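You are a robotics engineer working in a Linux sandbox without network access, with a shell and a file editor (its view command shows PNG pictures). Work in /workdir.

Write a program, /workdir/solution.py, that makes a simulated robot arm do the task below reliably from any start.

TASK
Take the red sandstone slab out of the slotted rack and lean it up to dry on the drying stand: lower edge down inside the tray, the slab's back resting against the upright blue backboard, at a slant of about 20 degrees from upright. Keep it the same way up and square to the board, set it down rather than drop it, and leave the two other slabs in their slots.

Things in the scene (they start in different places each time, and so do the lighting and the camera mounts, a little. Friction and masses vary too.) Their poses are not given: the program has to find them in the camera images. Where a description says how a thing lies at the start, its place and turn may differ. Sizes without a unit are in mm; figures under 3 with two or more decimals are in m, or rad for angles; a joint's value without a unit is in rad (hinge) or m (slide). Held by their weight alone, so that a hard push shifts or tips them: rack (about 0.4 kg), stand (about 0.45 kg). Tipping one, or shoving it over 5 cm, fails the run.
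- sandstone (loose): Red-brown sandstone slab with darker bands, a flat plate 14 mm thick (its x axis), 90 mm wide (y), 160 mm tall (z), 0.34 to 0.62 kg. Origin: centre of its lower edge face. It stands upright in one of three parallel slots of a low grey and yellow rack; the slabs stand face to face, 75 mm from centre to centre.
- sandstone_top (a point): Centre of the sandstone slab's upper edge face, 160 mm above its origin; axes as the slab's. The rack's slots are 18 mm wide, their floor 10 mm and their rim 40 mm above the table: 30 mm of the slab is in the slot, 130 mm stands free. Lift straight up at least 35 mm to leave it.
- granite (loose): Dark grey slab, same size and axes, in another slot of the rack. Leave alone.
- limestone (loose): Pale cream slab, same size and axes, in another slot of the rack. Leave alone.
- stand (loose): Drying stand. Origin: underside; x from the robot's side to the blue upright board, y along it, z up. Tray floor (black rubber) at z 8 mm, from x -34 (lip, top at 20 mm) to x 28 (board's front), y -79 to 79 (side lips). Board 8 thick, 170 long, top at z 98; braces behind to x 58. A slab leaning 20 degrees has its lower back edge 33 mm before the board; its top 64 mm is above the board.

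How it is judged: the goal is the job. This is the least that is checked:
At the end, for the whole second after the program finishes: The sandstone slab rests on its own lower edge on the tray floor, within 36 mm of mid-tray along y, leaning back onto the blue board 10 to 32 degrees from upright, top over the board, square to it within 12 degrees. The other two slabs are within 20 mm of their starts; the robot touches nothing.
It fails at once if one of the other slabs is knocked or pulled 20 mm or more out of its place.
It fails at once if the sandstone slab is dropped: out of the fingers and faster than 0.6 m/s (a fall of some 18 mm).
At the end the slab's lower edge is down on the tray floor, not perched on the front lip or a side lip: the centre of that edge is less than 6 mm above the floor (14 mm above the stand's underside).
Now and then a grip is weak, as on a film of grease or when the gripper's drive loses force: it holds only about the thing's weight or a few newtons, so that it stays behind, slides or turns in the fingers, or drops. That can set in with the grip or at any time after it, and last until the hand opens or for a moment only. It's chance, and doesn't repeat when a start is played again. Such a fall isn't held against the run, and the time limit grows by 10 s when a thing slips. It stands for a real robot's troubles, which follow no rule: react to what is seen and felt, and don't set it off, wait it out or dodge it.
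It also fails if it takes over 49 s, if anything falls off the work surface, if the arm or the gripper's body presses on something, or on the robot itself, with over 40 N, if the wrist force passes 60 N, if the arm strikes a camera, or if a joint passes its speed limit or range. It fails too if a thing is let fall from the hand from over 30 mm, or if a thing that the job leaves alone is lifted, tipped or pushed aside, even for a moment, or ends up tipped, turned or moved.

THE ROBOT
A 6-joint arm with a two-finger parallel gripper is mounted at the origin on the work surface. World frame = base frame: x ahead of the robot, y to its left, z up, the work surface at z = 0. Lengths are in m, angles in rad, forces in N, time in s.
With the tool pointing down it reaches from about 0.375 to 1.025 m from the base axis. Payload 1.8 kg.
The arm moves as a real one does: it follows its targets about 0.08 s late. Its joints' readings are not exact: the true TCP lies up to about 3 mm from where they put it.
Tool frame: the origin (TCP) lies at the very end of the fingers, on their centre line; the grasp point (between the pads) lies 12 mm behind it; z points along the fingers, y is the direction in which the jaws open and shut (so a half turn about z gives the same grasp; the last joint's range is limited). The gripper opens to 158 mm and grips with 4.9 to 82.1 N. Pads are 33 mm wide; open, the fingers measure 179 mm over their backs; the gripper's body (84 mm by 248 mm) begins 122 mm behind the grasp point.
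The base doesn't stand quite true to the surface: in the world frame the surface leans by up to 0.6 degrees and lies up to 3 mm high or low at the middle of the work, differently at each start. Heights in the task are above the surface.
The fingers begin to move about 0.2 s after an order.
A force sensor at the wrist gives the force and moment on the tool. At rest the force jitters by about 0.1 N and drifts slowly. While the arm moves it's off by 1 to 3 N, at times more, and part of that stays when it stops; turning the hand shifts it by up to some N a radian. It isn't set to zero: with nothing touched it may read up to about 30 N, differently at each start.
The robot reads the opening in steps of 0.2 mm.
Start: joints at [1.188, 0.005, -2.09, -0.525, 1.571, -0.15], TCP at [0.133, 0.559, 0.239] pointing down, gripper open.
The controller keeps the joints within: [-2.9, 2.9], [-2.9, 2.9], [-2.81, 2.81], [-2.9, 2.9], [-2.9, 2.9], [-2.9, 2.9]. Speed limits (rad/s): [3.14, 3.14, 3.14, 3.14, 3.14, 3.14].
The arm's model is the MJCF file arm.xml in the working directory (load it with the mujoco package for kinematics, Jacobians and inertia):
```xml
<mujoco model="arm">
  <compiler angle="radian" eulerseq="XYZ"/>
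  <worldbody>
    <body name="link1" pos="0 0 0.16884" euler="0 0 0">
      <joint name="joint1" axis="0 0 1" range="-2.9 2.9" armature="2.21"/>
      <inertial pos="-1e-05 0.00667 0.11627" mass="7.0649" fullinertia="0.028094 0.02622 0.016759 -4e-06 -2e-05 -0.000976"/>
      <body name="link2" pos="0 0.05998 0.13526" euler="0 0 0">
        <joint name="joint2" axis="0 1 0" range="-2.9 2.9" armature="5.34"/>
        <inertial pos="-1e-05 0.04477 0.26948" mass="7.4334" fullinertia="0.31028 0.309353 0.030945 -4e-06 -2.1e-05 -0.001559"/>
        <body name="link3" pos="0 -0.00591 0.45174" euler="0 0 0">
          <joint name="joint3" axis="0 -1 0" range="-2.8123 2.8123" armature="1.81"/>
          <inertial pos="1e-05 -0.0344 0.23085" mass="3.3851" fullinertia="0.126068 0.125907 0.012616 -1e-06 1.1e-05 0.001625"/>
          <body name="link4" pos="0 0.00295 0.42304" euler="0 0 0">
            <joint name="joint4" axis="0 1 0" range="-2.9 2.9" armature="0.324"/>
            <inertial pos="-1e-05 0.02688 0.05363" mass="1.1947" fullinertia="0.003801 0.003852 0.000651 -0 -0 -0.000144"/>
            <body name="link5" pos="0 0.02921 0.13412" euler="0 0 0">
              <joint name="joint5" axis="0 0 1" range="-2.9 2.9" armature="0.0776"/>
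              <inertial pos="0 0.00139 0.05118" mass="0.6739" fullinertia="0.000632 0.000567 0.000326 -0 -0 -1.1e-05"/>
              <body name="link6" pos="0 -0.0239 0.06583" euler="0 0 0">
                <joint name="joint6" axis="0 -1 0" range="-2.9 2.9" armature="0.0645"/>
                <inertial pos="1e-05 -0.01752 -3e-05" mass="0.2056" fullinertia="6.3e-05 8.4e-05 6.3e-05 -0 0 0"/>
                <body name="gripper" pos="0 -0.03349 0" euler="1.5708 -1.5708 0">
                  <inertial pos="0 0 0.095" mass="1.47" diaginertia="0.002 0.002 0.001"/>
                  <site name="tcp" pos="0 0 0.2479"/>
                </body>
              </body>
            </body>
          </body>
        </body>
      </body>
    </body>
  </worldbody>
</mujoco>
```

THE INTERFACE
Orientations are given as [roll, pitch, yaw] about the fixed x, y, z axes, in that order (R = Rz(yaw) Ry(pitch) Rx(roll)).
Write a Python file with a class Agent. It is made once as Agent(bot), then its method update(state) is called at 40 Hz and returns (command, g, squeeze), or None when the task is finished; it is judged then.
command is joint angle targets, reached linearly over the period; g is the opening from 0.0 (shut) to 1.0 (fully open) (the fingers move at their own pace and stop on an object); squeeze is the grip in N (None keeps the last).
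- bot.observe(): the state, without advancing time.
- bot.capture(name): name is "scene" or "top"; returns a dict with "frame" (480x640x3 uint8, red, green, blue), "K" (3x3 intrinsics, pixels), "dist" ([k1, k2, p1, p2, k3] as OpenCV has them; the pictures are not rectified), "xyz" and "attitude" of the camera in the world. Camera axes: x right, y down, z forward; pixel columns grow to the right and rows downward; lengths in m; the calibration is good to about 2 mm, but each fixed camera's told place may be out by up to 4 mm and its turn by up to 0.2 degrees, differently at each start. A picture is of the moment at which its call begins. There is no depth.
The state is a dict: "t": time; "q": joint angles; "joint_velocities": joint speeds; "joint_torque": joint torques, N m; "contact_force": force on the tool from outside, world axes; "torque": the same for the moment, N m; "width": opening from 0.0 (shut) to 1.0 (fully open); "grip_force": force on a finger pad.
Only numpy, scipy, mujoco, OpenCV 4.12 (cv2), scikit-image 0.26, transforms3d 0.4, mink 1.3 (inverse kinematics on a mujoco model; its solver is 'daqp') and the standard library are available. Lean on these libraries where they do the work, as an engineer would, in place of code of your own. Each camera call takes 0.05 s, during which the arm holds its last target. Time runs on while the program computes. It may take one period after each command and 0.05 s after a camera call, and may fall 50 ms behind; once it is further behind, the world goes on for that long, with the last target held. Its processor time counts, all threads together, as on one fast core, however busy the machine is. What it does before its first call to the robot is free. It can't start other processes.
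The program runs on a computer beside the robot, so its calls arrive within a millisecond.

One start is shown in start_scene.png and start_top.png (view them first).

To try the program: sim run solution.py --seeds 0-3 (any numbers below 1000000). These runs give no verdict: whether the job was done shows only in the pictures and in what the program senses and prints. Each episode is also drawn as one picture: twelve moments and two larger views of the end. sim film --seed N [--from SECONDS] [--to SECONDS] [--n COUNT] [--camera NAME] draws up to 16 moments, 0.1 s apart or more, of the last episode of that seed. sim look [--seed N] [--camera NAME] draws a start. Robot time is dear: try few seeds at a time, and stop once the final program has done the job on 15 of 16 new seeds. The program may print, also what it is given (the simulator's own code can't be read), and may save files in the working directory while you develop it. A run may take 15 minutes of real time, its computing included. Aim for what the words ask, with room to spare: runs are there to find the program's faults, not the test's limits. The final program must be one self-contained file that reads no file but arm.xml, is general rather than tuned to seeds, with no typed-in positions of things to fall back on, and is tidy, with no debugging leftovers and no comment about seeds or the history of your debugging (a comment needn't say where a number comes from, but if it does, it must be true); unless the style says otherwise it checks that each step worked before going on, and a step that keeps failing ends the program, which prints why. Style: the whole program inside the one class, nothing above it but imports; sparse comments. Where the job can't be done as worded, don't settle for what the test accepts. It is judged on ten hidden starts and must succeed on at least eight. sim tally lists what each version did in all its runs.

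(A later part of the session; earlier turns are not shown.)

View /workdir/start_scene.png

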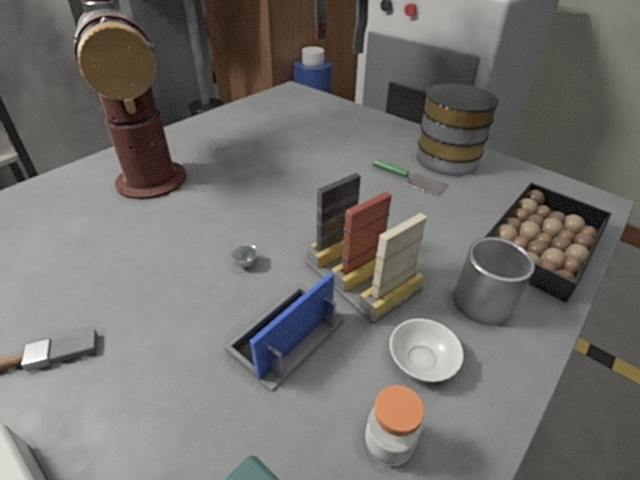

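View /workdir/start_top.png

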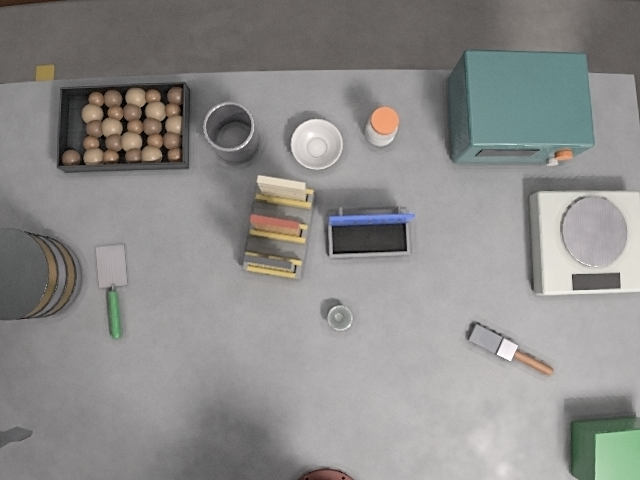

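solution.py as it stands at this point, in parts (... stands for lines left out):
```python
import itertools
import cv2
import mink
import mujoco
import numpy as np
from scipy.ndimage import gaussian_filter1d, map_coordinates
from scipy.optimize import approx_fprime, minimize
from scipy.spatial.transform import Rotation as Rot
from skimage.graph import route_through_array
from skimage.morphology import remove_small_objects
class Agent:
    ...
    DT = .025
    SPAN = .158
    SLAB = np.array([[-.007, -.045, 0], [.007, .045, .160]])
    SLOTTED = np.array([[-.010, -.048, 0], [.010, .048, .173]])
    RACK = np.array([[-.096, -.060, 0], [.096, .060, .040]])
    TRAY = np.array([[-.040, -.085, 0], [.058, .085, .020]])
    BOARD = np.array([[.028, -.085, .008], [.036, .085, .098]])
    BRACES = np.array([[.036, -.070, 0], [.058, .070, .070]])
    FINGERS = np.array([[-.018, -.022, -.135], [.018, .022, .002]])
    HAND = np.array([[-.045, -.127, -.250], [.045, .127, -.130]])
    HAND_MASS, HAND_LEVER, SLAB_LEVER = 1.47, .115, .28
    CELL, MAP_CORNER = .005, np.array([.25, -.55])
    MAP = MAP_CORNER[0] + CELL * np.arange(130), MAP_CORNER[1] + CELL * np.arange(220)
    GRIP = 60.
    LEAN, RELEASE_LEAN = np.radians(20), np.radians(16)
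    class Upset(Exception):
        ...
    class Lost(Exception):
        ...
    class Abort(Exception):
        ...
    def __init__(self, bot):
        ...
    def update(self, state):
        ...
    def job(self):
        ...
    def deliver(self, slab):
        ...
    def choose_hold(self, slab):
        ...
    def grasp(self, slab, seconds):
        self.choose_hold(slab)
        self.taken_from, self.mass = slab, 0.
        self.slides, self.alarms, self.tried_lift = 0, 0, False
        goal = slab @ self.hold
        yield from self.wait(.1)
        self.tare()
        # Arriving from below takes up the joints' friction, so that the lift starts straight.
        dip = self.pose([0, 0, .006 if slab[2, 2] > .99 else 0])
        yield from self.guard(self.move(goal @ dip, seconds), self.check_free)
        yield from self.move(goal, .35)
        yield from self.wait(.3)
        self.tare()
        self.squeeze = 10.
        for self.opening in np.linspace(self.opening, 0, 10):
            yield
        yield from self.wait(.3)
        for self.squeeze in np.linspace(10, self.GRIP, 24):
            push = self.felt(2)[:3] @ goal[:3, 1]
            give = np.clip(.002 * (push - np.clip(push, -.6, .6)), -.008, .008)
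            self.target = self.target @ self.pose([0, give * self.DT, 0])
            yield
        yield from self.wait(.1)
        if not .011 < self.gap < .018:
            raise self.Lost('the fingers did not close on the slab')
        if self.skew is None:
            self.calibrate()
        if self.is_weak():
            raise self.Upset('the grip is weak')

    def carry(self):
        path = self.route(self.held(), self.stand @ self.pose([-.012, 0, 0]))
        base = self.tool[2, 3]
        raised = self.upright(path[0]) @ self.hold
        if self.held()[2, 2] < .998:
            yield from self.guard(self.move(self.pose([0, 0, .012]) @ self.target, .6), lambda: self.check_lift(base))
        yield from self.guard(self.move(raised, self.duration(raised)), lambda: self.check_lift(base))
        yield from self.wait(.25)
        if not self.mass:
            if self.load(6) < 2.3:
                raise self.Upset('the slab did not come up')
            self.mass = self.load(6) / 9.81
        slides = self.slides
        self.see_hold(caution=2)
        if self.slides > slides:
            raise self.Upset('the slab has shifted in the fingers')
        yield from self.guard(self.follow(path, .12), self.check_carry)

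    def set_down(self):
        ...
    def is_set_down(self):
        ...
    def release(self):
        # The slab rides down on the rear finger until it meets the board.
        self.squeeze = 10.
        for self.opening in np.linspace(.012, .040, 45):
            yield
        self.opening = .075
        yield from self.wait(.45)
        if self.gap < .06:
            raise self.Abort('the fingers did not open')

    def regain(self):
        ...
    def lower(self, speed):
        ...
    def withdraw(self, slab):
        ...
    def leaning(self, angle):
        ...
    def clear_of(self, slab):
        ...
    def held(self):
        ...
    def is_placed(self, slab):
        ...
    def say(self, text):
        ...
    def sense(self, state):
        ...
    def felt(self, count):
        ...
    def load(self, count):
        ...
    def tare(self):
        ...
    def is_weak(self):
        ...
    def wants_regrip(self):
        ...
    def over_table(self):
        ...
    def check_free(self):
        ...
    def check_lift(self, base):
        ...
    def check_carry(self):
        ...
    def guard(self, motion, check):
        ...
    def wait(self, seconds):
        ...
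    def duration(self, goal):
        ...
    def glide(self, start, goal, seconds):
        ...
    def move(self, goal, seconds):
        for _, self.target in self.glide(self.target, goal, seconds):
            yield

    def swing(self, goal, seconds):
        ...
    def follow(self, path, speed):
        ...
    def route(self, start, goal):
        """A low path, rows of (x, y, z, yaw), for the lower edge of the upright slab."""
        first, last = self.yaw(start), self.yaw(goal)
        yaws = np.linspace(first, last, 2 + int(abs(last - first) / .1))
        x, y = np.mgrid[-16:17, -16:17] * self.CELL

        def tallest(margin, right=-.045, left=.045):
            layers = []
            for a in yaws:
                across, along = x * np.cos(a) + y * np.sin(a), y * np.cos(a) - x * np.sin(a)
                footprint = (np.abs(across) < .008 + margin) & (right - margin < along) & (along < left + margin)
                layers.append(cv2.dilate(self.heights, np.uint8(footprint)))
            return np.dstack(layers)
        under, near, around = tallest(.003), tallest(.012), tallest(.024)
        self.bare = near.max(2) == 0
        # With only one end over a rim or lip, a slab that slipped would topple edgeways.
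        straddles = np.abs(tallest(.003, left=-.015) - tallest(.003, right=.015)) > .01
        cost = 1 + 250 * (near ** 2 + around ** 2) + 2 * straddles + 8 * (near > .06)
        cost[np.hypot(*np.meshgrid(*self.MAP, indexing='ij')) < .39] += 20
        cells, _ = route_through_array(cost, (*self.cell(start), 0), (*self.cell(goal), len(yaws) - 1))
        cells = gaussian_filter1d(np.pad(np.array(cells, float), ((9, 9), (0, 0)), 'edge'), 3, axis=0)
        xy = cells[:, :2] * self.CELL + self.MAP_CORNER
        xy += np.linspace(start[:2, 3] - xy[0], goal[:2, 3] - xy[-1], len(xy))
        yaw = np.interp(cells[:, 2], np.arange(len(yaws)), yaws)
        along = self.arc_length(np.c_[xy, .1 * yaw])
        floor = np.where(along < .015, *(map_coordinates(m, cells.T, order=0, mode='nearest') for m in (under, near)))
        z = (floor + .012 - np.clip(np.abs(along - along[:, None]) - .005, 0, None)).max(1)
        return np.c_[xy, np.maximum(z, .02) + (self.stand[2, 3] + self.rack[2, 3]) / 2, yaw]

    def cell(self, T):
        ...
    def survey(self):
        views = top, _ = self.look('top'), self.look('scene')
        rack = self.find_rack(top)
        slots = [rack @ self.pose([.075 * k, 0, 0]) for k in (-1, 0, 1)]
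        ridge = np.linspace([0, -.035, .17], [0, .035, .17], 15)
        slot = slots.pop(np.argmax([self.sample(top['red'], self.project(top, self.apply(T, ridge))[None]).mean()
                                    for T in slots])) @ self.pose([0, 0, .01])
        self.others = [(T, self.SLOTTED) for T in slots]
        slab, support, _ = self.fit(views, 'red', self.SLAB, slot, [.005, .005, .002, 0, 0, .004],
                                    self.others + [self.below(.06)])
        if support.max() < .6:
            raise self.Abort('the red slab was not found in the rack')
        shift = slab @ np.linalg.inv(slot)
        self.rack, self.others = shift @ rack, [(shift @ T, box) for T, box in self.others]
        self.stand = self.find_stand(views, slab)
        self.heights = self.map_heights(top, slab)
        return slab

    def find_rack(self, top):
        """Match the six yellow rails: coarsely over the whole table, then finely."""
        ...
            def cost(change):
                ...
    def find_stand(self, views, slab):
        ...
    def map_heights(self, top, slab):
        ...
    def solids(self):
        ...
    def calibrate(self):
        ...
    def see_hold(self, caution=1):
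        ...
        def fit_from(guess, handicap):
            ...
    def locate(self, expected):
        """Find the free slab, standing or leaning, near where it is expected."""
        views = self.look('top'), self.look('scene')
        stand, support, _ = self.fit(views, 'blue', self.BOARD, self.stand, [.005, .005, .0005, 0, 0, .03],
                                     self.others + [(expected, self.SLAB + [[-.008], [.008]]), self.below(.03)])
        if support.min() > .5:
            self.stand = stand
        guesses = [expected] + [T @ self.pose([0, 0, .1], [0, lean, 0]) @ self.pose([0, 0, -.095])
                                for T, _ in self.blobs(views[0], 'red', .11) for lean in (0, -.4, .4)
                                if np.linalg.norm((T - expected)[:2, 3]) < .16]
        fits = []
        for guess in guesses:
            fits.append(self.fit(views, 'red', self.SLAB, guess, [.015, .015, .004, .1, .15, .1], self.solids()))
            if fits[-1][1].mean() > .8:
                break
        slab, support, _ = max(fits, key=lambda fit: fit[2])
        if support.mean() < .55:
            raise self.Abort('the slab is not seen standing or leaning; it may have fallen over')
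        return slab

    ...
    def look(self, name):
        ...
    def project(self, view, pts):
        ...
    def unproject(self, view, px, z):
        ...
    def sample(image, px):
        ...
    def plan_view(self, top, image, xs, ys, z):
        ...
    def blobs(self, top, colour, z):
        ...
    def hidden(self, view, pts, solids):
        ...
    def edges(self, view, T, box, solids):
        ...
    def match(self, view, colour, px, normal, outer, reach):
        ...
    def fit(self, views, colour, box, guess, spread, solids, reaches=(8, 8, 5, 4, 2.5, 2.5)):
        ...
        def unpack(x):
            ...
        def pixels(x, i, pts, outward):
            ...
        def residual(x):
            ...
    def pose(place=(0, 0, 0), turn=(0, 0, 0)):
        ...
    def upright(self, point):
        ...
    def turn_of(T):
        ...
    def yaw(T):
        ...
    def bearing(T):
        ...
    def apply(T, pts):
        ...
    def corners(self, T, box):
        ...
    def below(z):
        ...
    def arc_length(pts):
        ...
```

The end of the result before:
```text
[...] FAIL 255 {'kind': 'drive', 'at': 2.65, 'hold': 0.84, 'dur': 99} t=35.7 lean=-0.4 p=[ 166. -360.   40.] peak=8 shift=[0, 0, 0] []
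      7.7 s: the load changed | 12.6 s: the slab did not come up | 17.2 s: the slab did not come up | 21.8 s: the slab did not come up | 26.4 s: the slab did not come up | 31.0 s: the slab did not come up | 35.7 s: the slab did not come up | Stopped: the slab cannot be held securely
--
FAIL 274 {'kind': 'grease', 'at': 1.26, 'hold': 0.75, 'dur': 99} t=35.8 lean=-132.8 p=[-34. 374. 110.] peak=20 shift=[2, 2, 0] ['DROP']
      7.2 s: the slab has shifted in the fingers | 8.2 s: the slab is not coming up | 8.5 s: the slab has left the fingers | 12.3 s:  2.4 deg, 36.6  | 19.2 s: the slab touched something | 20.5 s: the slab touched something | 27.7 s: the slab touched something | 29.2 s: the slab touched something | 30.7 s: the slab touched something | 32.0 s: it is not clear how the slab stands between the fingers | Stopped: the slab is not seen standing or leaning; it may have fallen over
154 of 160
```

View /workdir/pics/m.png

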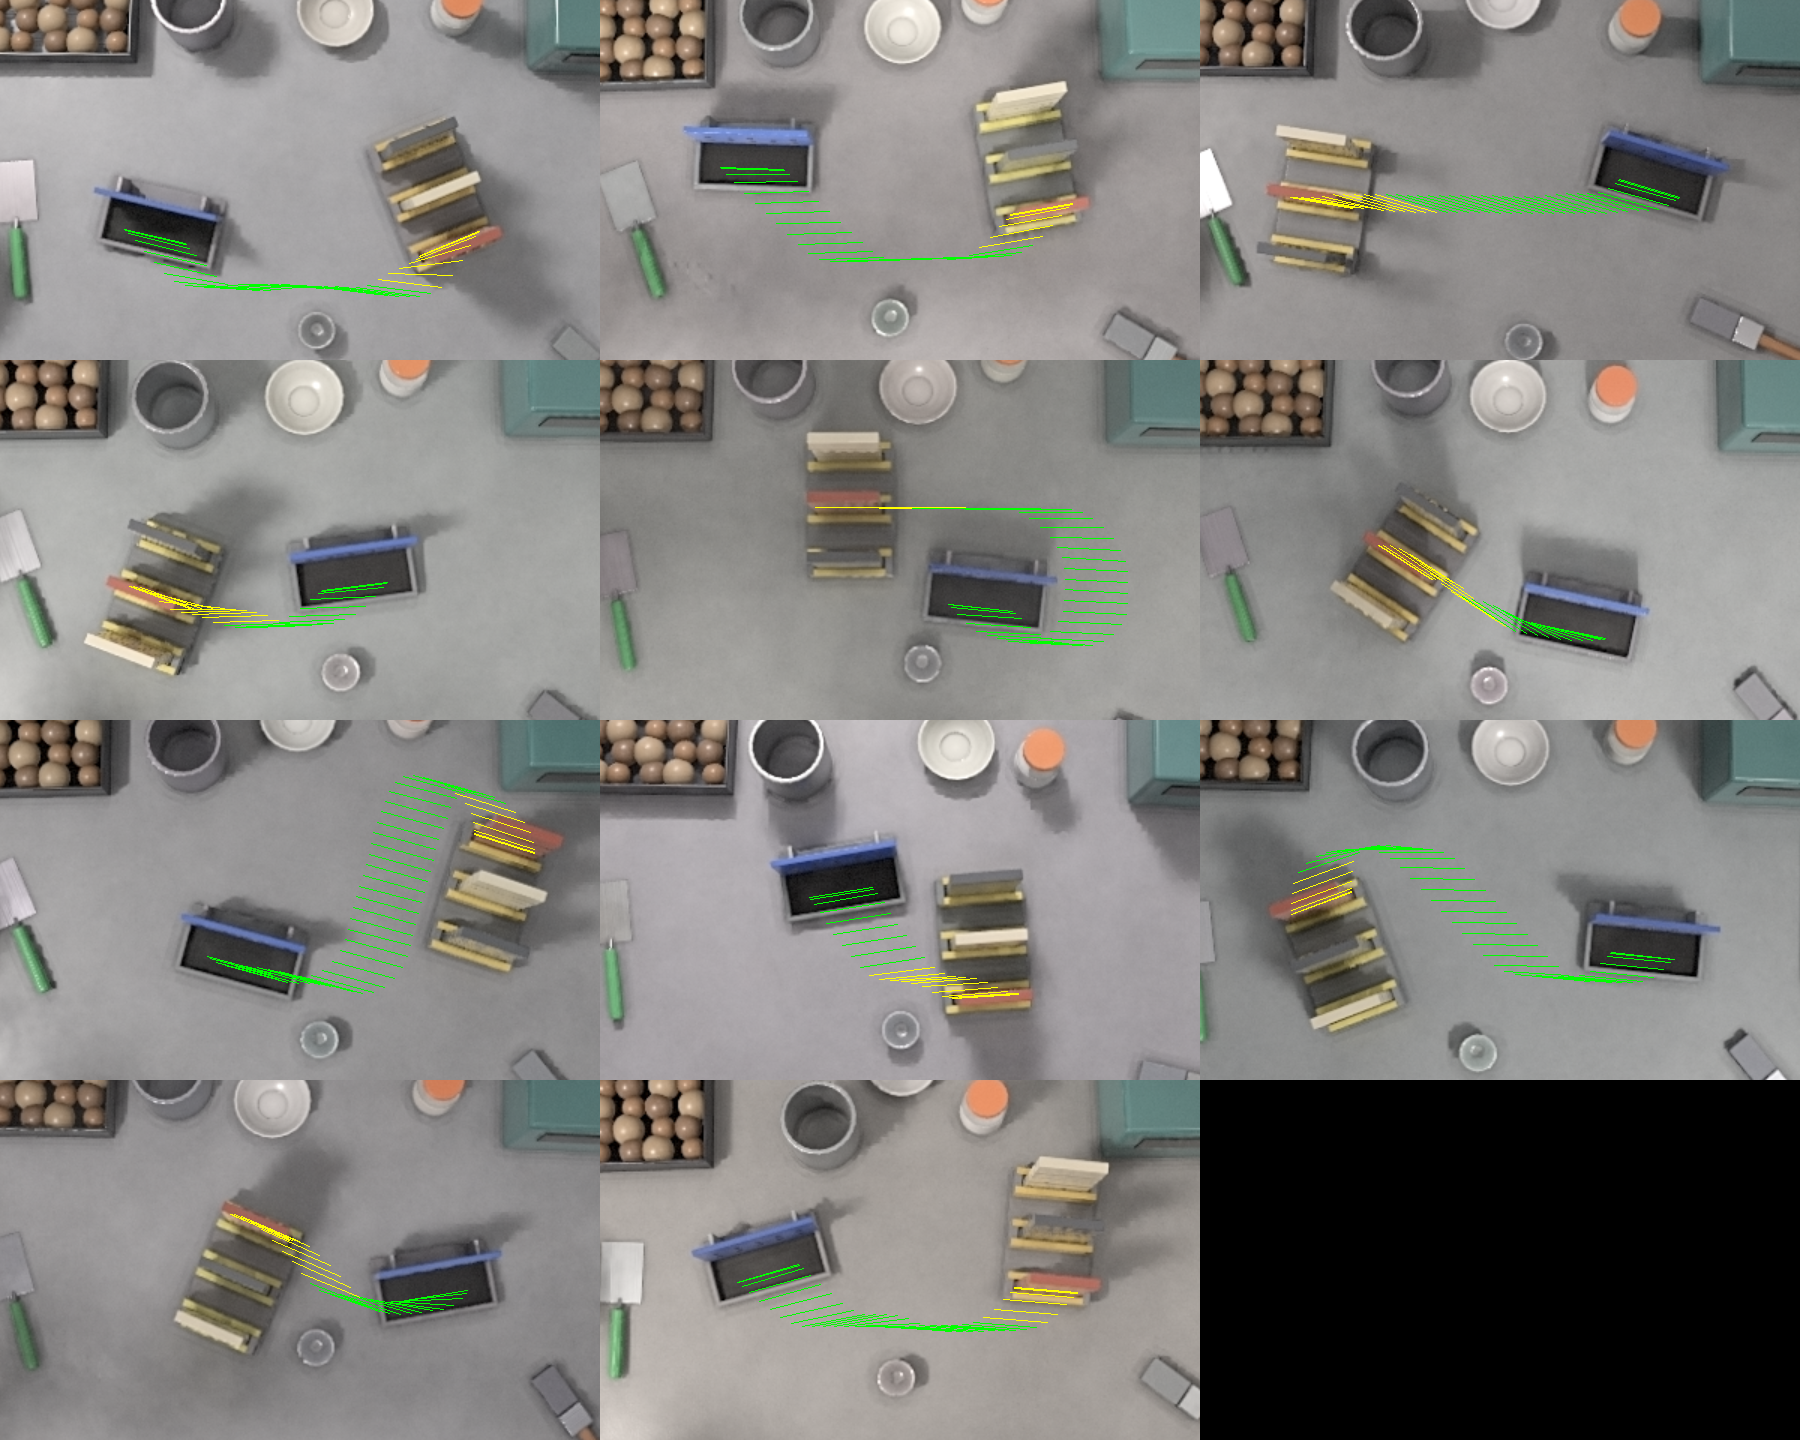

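```bash
cd /workdir; python - <<'E'
s=open('solution.py').read()
def rep(a,b):
    global s
    assert s.count(a)==1,a
    s=s.replace(a,b)
def between(a,b,new):
    global s
    i=s.index(a);j=s.index(b,i);s=s[:i]+new+s[j:]
rep("""        base = self.tool[2, 3]
""","""        if not self.mass and path[0, 2] < self.held()[2, 3] + .015:
            path = np.vstack([[*path[0, :2], self.held()[2, 3] + .015, path[0, 3]], path])
        base = self.tool[2, 3]
""")
rep("""        if self.held()[2, 2] < .998:
            yield from self.guard(self.move(self.pose([0, 0, .012]) @ self.target, .6), lambda: self.check_lift(base))
        yield from self.guard(self.move(raised, self.duration(raised)), lambda: self.check_lift(base))
""","""        slanted = self.held()[2, 2] < .998
        for goal in [self.pose([0, 0, .012]) @ self.target, raised] if slanted else [raised]:
            yield from self.guard(self.move(goal, self.duration(goal)), lambda: self.check_lift(base))
""")
between("        guesses = [expected]","        slab, support, _ = max(fits",'''        guesses = [expected, self.slot]
        guesses += [T @ self.pose([0, 0, .1], [0, lean, 0]) @ self.pose([0, 0, -.095])
                    for T, _ in self.blobs(views[0], 'red', .11) for lean in (0, -.4, .4)
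                    if np.linalg.norm((T - expected)[:2, 3]) < .16]
        fits = [self.fit(views, 'red', self.SLAB, guess, [.015, .015, .004, .1, .15, .1], self.solids())
                for guess in guesses]
''')
rep("        cost[np.hypot(*np.meshgrid(*self.MAP, indexing='ij')) < .39] += 20\n","        cost += self.crowding[:, :, None]\n")
rep("        self.heights = self.map_heights(top, slab)\n","""        self.heights = self.map_heights(top, slab)
        x, y = np.meshgrid(*self.MAP, indexing='ij')
        near_base, near_camera = .39 - np.hypot(x, y), .22 - np.hypot(x - scene['T'][0, 3], y - scene['T'][1, 3])
        self.crowding = 500 * np.maximum(np.maximum(near_base, near_camera), 0)
""")
rep("views = top, _ = self.look","views = top, scene = self.look")
rep("""        for self.opening in np.linspace(self.opening, 0, 10):
            yield
""","        yield from self.move_fingers(0., .25)\n")
rep("""        for self.squeeze in np.linspace(10, self.GRIP, 24):
""","""        for squeeze in np.linspace(10, self.GRIP, 24):
            self.squeeze = squeeze
""")
rep("""        self.squeeze = 10.
        for self.opening in np.linspace(.012, .040, 45):
            yield
""","""        self.opening, self.squeeze = .012, 10.
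        yield from self.move_fingers(.04, 1.1)
""")
rep("""        for _, self.target in self.glide(self.target, goal, seconds):
            yield
""","""        for _, T in self.glide(self.target, goal, seconds):
            self.target = T
            yield

    def move_fingers(self, goal, seconds):
        for opening in np.linspace(self.opening, goal, round(seconds / self.DT)):
            self.opening = opening
            yield
""")
open('solution.py','w').write(s)
E
python dev/mock.py '[187,227,243,254,255,274]+list(range(300,454))' > dev/mock1.txt; grep -A1 FAIL dev/mock1.txt; tail -1 dev/mock1.txt; sed -n 1,330p solution.py; awk 'length>120' solution.py
```

```text
FAIL 187 {'kind': 'drive', 'at': 3.12, 'hold': 0.28, 'dur': 99} t=16.1 lean=90.0 p=[-113.  335.   47.] peak=8 shift=[0, 0, 0] []
      8.2 s: the load changed | 12.3 s: the fingers did not close on the slab | Stopped: the slab is not seen standing or leaning; it may have fallen over
FAIL 227 {'kind': 'grease', 'at': 3.45, 'hold': 0.81, 'dur': 99} t=13.8 lean=89.9 p=[  -6. -140.   55.] peak=7 shift=[0, 0, 0] []
      8.6 s: the load changed | 9.7 s: the slab is not coming up | 10.0 s: the slab has left the fingers | Stopped: the slab is not seen standing or leaning; it may have fallen over
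--
FAIL 369 {'kind': 'drive', 'at': 3.37, 'hold': 0.33, 'dur': 0.38} t=12.5 lean=-86.0 p=[ 59. 177.  20.] peak=10 shift=[0, 0, 0] []
      8.4 s: the load changed | 8.7 s: the slab has left the fingers | Stopped: the slab is not seen standing or leaning; it may have fallen over
157 of 160
import itertools

import cv2
import mink
import mujoco
import numpy as np
from scipy.ndimage import gaussian_filter1d, map_coordinates
from scipy.optimize import approx_fprime, minimize
from scipy.spatial.transform import Rotation as Rot
from skimage.graph import route_through_array
from skimage.morphology import remove_small_objects


class Agent:
    """Pinches the slab's faces from above, carries it low, and leans it on the stand by touch.

    Poses are 4x4 matrices; boxes are (low corner, high corner) in a thing's own frame.
    Steps that move the robot are generators which yield once per control period.
    """

    DT = .025
    SPAN = .158
    SLAB = np.array([[-.007, -.045, 0], [.007, .045, .160]])
    SLOTTED = np.array([[-.010, -.048, 0], [.010, .048, .173]])
    RACK = np.array([[-.096, -.060, 0], [.096, .060, .040]])
    TRAY = np.array([[-.040, -.085, 0], [.058, .085, .020]])
    BOARD = np.array([[.028, -.085, .008], [.036, .085, .098]])
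    BRACES = np.array([[.036, -.070, 0], [.058, .070, .070]])
    FINGERS = np.array([[-.018, -.022, -.135], [.018, .022, .002]])
    HAND = np.array([[-.045, -.127, -.250], [.045, .127, -.130]])
    HAND_MASS, HAND_LEVER, SLAB_LEVER = 1.47, .115, .28
    CELL, MAP_CORNER = .005, np.array([.25, -.55])
    MAP = MAP_CORNER[0] + CELL * np.arange(130), MAP_CORNER[1] + CELL * np.arange(220)
    GRIP = 60.
    LEAN, RELEASE_LEAN = np.radians(20), np.radians(16)

    class Upset(Exception):
        """Something is wrong with the slab in the hand."""

    class Lost(Exception):
        """The slab has to be found afresh."""

    class Abort(Exception):
        """The job cannot go on."""

    def __init__(self, bot):
        model = mujoco.MjModel.from_xml_path('arm.xml')
        self.ordered, self.sensed = mink.Configuration(model), mink.Configuration(model)
        self.task = mink.FrameTask('tcp', 'site', 1., .5)
        self.limits = [mink.ConfigurationLimit(model)]
        self.bot, self.script = bot, None
        self.opening, self.squeeze = self.SPAN, 20.
        self.readings, self.zero = [], np.zeros(6)
        self.mass, self.skew = 0., None

    def update(self, state):
        self.sense(state)
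        if self.script is None:
            self.ordered.update(self.sensed.q)
            self.target, self.script = self.tool, self.job()
        try:
            next(self.script)
        except StopIteration:
            return None
        except self.Abort as reason:
            print('Stopped:', reason)
            return None
        before = self.ordered.q
        self.task.set_target(mink.SE3.from_matrix(self.target))
        for _ in range(2):
            change = mink.solve_ik(self.ordered, [self.task], 1., 'daqp', 1e-6, limits=self.limits)
            self.ordered.integrate_inplace(change, 1.)
        step = self.ordered.q - before
        self.ordered.update(before + step / max(1., np.abs(step).max() / (2.2 * self.DT)))
        return self.ordered.q, self.opening / self.SPAN, self.squeeze

    # The job

    def job(self):
        yield from self.wait(.1)
        home = self.target
        slab = self.slot = self.survey()
        for _ in range(3):
            try:
                yield from self.deliver(slab)
                slab = self.leaning(self.LEAN)
            except self.Lost as reason:
                self.say(reason)
                slab = self.held()
            yield from self.withdraw(slab)
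            yield from self.swing(home, 2.)
            slab = self.locate(slab)
            if self.is_placed(slab):
                return
            if slab[2, 2] < np.cos(np.radians(40)):
                raise self.Abort('the slab has fallen over and cannot be taken by its top edge')
            if self.state['t'] > 38:
                raise self.Abort('the slab is not in place and there is no time for another try')
        raise self.Abort('the slab is not in place after three tries')

    def deliver(self, slab):
        self.choose_hold(slab)
        self.opening, self.regripped = .05, False
        yield from self.swing(self.clear_of(slab), 2.2)
        take = self.grasp(slab, 1.2)
        for _ in range(7):
            try:
                yield from take
                if not self.is_set_down():
                    yield from self.carry()
                    yield from self.set_down()
                yield from self.release()
                return
            except self.Upset as reason:
                self.say(reason)
                take = self.regain()
        raise self.Abort('the slab cannot be held securely')

    def choose_hold(self, slab):
        """The tool's pose in the slab's frame: as deep as the board allows, less if the slab's place is less sure."""
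        depth = .054 if np.linalg.norm((slab - self.slot)[:3, 3]) < .008 else .044
        holds = [self.pose([0, 0, .16 - depth], [0, 0, turn]) @ self.pose(turn=[np.pi, 0, 0])
                 for turn in (np.pi / 2, -np.pi / 2)]
        swung = self.pose(turn=[0, 0, self.bearing(slab) - self.bearing(self.target)]) @ self.target
        self.hold = self.planned_hold = max(holds, key=lambda hold: (slab @ hold)[:3, 1] @ swung[:3, 1])

    def grasp(self, slab, seconds):
        self.choose_hold(slab)
        self.taken_from, self.mass = slab, 0.
        self.slides, self.alarms, self.tried_lift = 0, 0, False
        goal = slab @ self.hold
        yield from self.wait(.1)
        self.tare()
        # Arriving from below takes up the joints' friction, so that the lift starts straight.
        dip = self.pose([0, 0, .006 if slab[2, 2] > .99 else 0])
        yield from self.guard(self.move(goal @ dip, seconds), self.check_free)
        yield from self.move(goal, .35)
        yield from self.wait(.3)
        self.tare()
        self.squeeze = 10.
        yield from self.move_fingers(0., .25)
        yield from self.wait(.3)
        for squeeze in np.linspace(10, self.GRIP, 24):
            self.squeeze = squeeze
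            push = self.felt(2)[:3] @ goal[:3, 1]
            give = np.clip(.002 * (push - np.clip(push, -.6, .6)), -.008, .008)
            self.target = self.target @ self.pose([0, give * self.DT, 0])
            yield
        yield from self.wait(.1)
        if not .011 < self.gap < .018:
            raise self.Lost('the fingers did not close on the slab')
        if self.skew is None:
            self.calibrate()
        if self.is_weak():
            raise self.Upset('the grip is weak')

    def carry(self):
        path = self.route(self.held(), self.stand @ self.pose([-.012, 0, 0]))
        if not self.mass and path[0, 2] < self.held()[2, 3] + .015:
            path = np.vstack([[*path[0, :2], self.held()[2, 3] + .015, path[0, 3]], path])
        base = self.tool[2, 3]
        raised = self.upright(path[0]) @ self.hold
        slanted = self.held()[2, 2] < .998
        for goal in [self.pose([0, 0, .012]) @ self.target, raised] if slanted else [raised]:
            yield from self.guard(self.move(goal, self.duration(goal)), lambda: self.check_lift(base))
        yield from self.wait(.25)
        if not self.mass:
            if self.load(6) < 2.3:
                raise self.Upset('the slab did not come up')
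            self.mass = self.load(6) / 9.81
        slides = self.slides
        self.see_hold(caution=2)
        if self.slides > slides:
            raise self.Upset('the slab has shifted in the fingers')
        yield from self.guard(self.follow(path, .12), self.check_carry)

    def set_down(self):
        hover = self.leaning(self.RELEASE_LEAN) @ self.pose([0, 0, .014]) @ self.hold
        yield from self.guard(self.move(hover, 1.1), self.check_carry)
        yield from self.lower(.012)
        if not self.is_set_down():
            raise self.Upset('the slab met something other than the tray floor')

    def is_set_down(self):
        local = np.linalg.inv(self.stand) @ self.held()
        x, y, z = local[:3, 3]
        tilted = local[0, 2] > np.sin(np.radians(9)) and abs(local[1, 2]) < .15
        return self.mass and self.load(4) < 1.5 and tilted and abs(x + .012) < .01 and abs(y) < .02 and z < .035

    def release(self):
        # The slab rides down on the rear finger until it meets the board.
        self.opening, self.squeeze = .012, 10.
        yield from self.move_fingers(.04, 1.1)
        self.opening = .075
        yield from self.wait(.45)
        if self.gap < .06:
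            raise self.Abort('the fingers did not open')

    def regain(self):
        """Go on if the slab still hangs well; otherwise stand it down between the fingers and grip anew."""
        yield from self.wait(.3)
        if self.gap < .008:
            raise self.Lost('the slab has left the fingers')
        self.alarms += 1
        if self.mass:
            self.see_hold()
        if self.mass and self.alarms < 3 and self.hold[2, 3] < .14 and not self.wants_regrip():
            if self.load(6) > 7 * self.mass and np.linalg.norm(self.felt(6)[3:5]) < .3:
                self.tare()
                return
            # Resting on an edge, the slab would topple out of open fingers, so first try to lift it off.
            if not (self.tried_lift or self.is_weak() or self.is_set_down() or self.over_table()):
                self.tried_lift = True
                return
        yield from self.lower(.02)
        if self.is_set_down():
            return
        self.opening, self.squeeze = .026, 20.
        yield from self.wait(.55)
        slab = self.taken_from
        if self.mass:
            if self.regripped or not self.see_hold():
                raise self.Lost('it is not clear how the slab stands between the fingers')
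            slab, self.regripped = self.held(), True
        yield from self.grasp(slab, .9)

    def lower(self, speed):
        """Go down in the slab's own plane until its weight is off the hand."""
        normal = self.tool[:3, 1]
        down = normal * normal[2] - [0, 0, 1]
        while self.load(2) > 1.:
            if self.tool[2, 3] < self.stand[2, 3] + .09:
                raise self.Abort('no support was felt under the slab')
            self.target = self.pose(down * speed * self.DT) @ self.target
            yield
        self.target = self.tool
        yield from self.wait(.2)

    def withdraw(self, slab):
        self.opening = .075
        if self.gap < .06:
            yield from self.wait(.5)
        yield from self.move(self.clear_of(slab), 1.2)

    def leaning(self, angle):
        """The slab's pose with its lower back edge at its place on the tray floor."""
        return self.stand @ self.pose([-.005, 0, .008], [0, angle, 0]) @ self.pose([-.007, 0, 0])

    def clear_of(self, slab):
        """The tool pointing straight down, beyond the slab's top edge and higher than the other slabs."""
        x, y, z = self.apply(slab, np.array([0, 0, .205]))
        return self.pose([x, y, max(z, .21)], [0, 0, self.yaw(slab)]) @ self.pose(turn=self.turn_of(self.planned_hold))

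    def held(self):
        return self.tool @ np.linalg.inv(self.hold)

    def is_placed(self, slab):
        local = np.linalg.inv(self.stand) @ slab
        x, y, z = local[:3, 3] * 1000
        lean, twist = np.degrees([np.arctan2(local[0, 2], local[2, 2]), self.yaw(local)])
        self.say(f'slab seen leaning {lean:.1f} deg, {twist:.1f} deg off square, '
                 f'lower edge at ({x:.0f}, {y:.0f}, {z:.0f}) mm on the stand')
        return 13 < lean < 28 and abs(twist) < 9 and -30 < x < 5 and abs(y) < 28 and z < 19

    def say(self, text):
        print(f"{self.state['t']:.1f} s: {text}")

    # Touch

    def sense(self, state):
        self.sensed.update(np.array(state['q']))
        self.tool = self.sensed.get_transform_frame_to_world('tcp', 'site').as_matrix()
        twist = self.sensed.get_frame_jacobian('tcp', 'site') @ state['joint_velocities']
        velocity = self.tool[:3, :3] @ (twist[:3] + np.cross(twist[3:], [0, 0, -.1]))
        pull = np.array([0, 0, 9.81])
        if self.readings:
            pull = pull + (velocity - self.velocity) / max(state['t'] - self.state['t'], self.DT)
        self.state, self.velocity, self.gap = state, velocity, state['width'] * self.SPAN
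        turning = np.cross(self.tool[:3, 2], pull)
        wrench = np.r_[state['contact_force'], state['torque']]
        wrench += self.HAND_MASS * np.r_[pull, self.HAND_LEVER * turning]
        self.readings = self.readings[-9:] + [(wrench, np.r_[pull, self.SLAB_LEVER * turning])]

    def felt(self, count):
        """Recent wrench that the weight and inertia of hand and slab do not explain."""
        wrench, per_kg = np.mean(self.readings[-count:], axis=0)
        return wrench + self.mass * per_kg - self.zero

    def load(self, count):
        return 9.81 * self.mass - self.felt(count)[2]

    def tare(self):
        self.zero = self.zero + self.felt(6)

    def is_weak(self):
        return self.state['grip_force'] < .6 * self.GRIP

    def wants_regrip(self):
        """A doubtful grip is renewed as soon as there is bare table to stand the slab on."""
        return (self.slides or self.is_weak()) and self.over_table()

    def over_table(self):
        return self.bare[self.cell(self.held())]

    def check_free(self):
        if np.linalg.norm(self.felt(2)[:3]) > 8:
            raise self.Lost('the fingers struck something')

    def check_lift(self, base):
        if self.gap < .008 or (self.tool[2, 3] > base + .01 and self.load(4) < 1.8):
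            raise self.Upset('the slab is not coming up')
        if np.linalg.norm(self.felt(2)[:3]) > 16:
            raise self.Upset('the slab is caught')

    def check_carry(self):
        if self.gap < .008 or self.felt(4)[2] > 1.6 or abs(self.felt(1)[2]) > 4:
            raise self.Upset('the load changed')
        if np.linalg.norm(self.felt(3)[3:5]) > .4 or np.linalg.norm(self.felt(3)[:3]) > 5:
            raise self.Upset('the slab touched something')
        if self.wants_regrip():
            raise self.Upset('the grip needs renewing')

    # Motion

    def guard(self, motion, check):
        for _ in motion:
            yield
            try:
                check()
            except (self.Upset, self.Lost):
```

```bash
cd /workdir; python - <<'E'
s=open('solution.py').read()
def rep(a,b):
    global s
    assert s.count(a)==1,a
    s=s.replace(a,b)
rep("""        while self.load(2) > 1.:
            if self.tool[2, 3] < self.stand[2, 3] + .09:
                raise self.Abort('no support was felt under the slab')
""","""        unloaded = min(1., self.load(4) - 1.2)
        while self.load(2) > unloaded and self.tool[2, 3] > self.stand[2, 3] + .09:
""")
rep("""            yield
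        self.target = self.tool
        yield from self.wait(.2)
""","""            yield
        if self.load(2) > 1.:
            raise self.Abort('no support was felt under the slab')
        self.target = self.tool
        yield from self.wait(.2)
""")
rep("""        self.opening = .075
        if self.gap < .06:
            yield from self.wait(.5)
""","""        if self.opening < .04:
            yield from self.move_fingers(.04, .5)
            yield from self.wait(.25)
""")
open('solution.py','w').write(s)
E
python dev/mock.py 'range(500,600)' > dev/mock1.txt; grep -A1 FAIL dev/mock1.txt; tail -1 dev/mock1.txt
```

```text
FAIL 534 {'kind': 'grease', 'at': 2.89, 'hold': 0.29, 'dur': 99} t=30.7 lean=22.5 p=[-16.  -2.  11.] peak=85 shift=[0, 0, 21] []
      7.9 s: the load changed | 8.9 s: the slab is not coming up | 30.6 s:  22.9 deg, 1.1 
--
FAIL 538 {'kind': 'grease', 'at': 3.66, 'hold': 0.54, 'dur': 99} t=15.5 lean=90.0 p=[ 130. -310.    7.] peak=8 shift=[0, 0, 0] ['DROP']
      8.7 s: the load changed | 10.2 s: the load changed | 11.4 s: it is not clear how the slab stands between the fingers | Stopped: the slab is not seen standing or leaning; it may have fallen over
--
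FAIL 563 {'kind': 'grease', 'at': 8.38, 'hold': 0.38, 'dur': 99} t=21.5 lean=24.5 p=[-19.  -1.  11.] peak=88 shift=[0, 0, 21] []
      13.6 s: the slab met something other than the tray floor | 14.8 s: the slab is not coming up | 21.4 s:  25.1 deg, 1.2 
97 of 100
```

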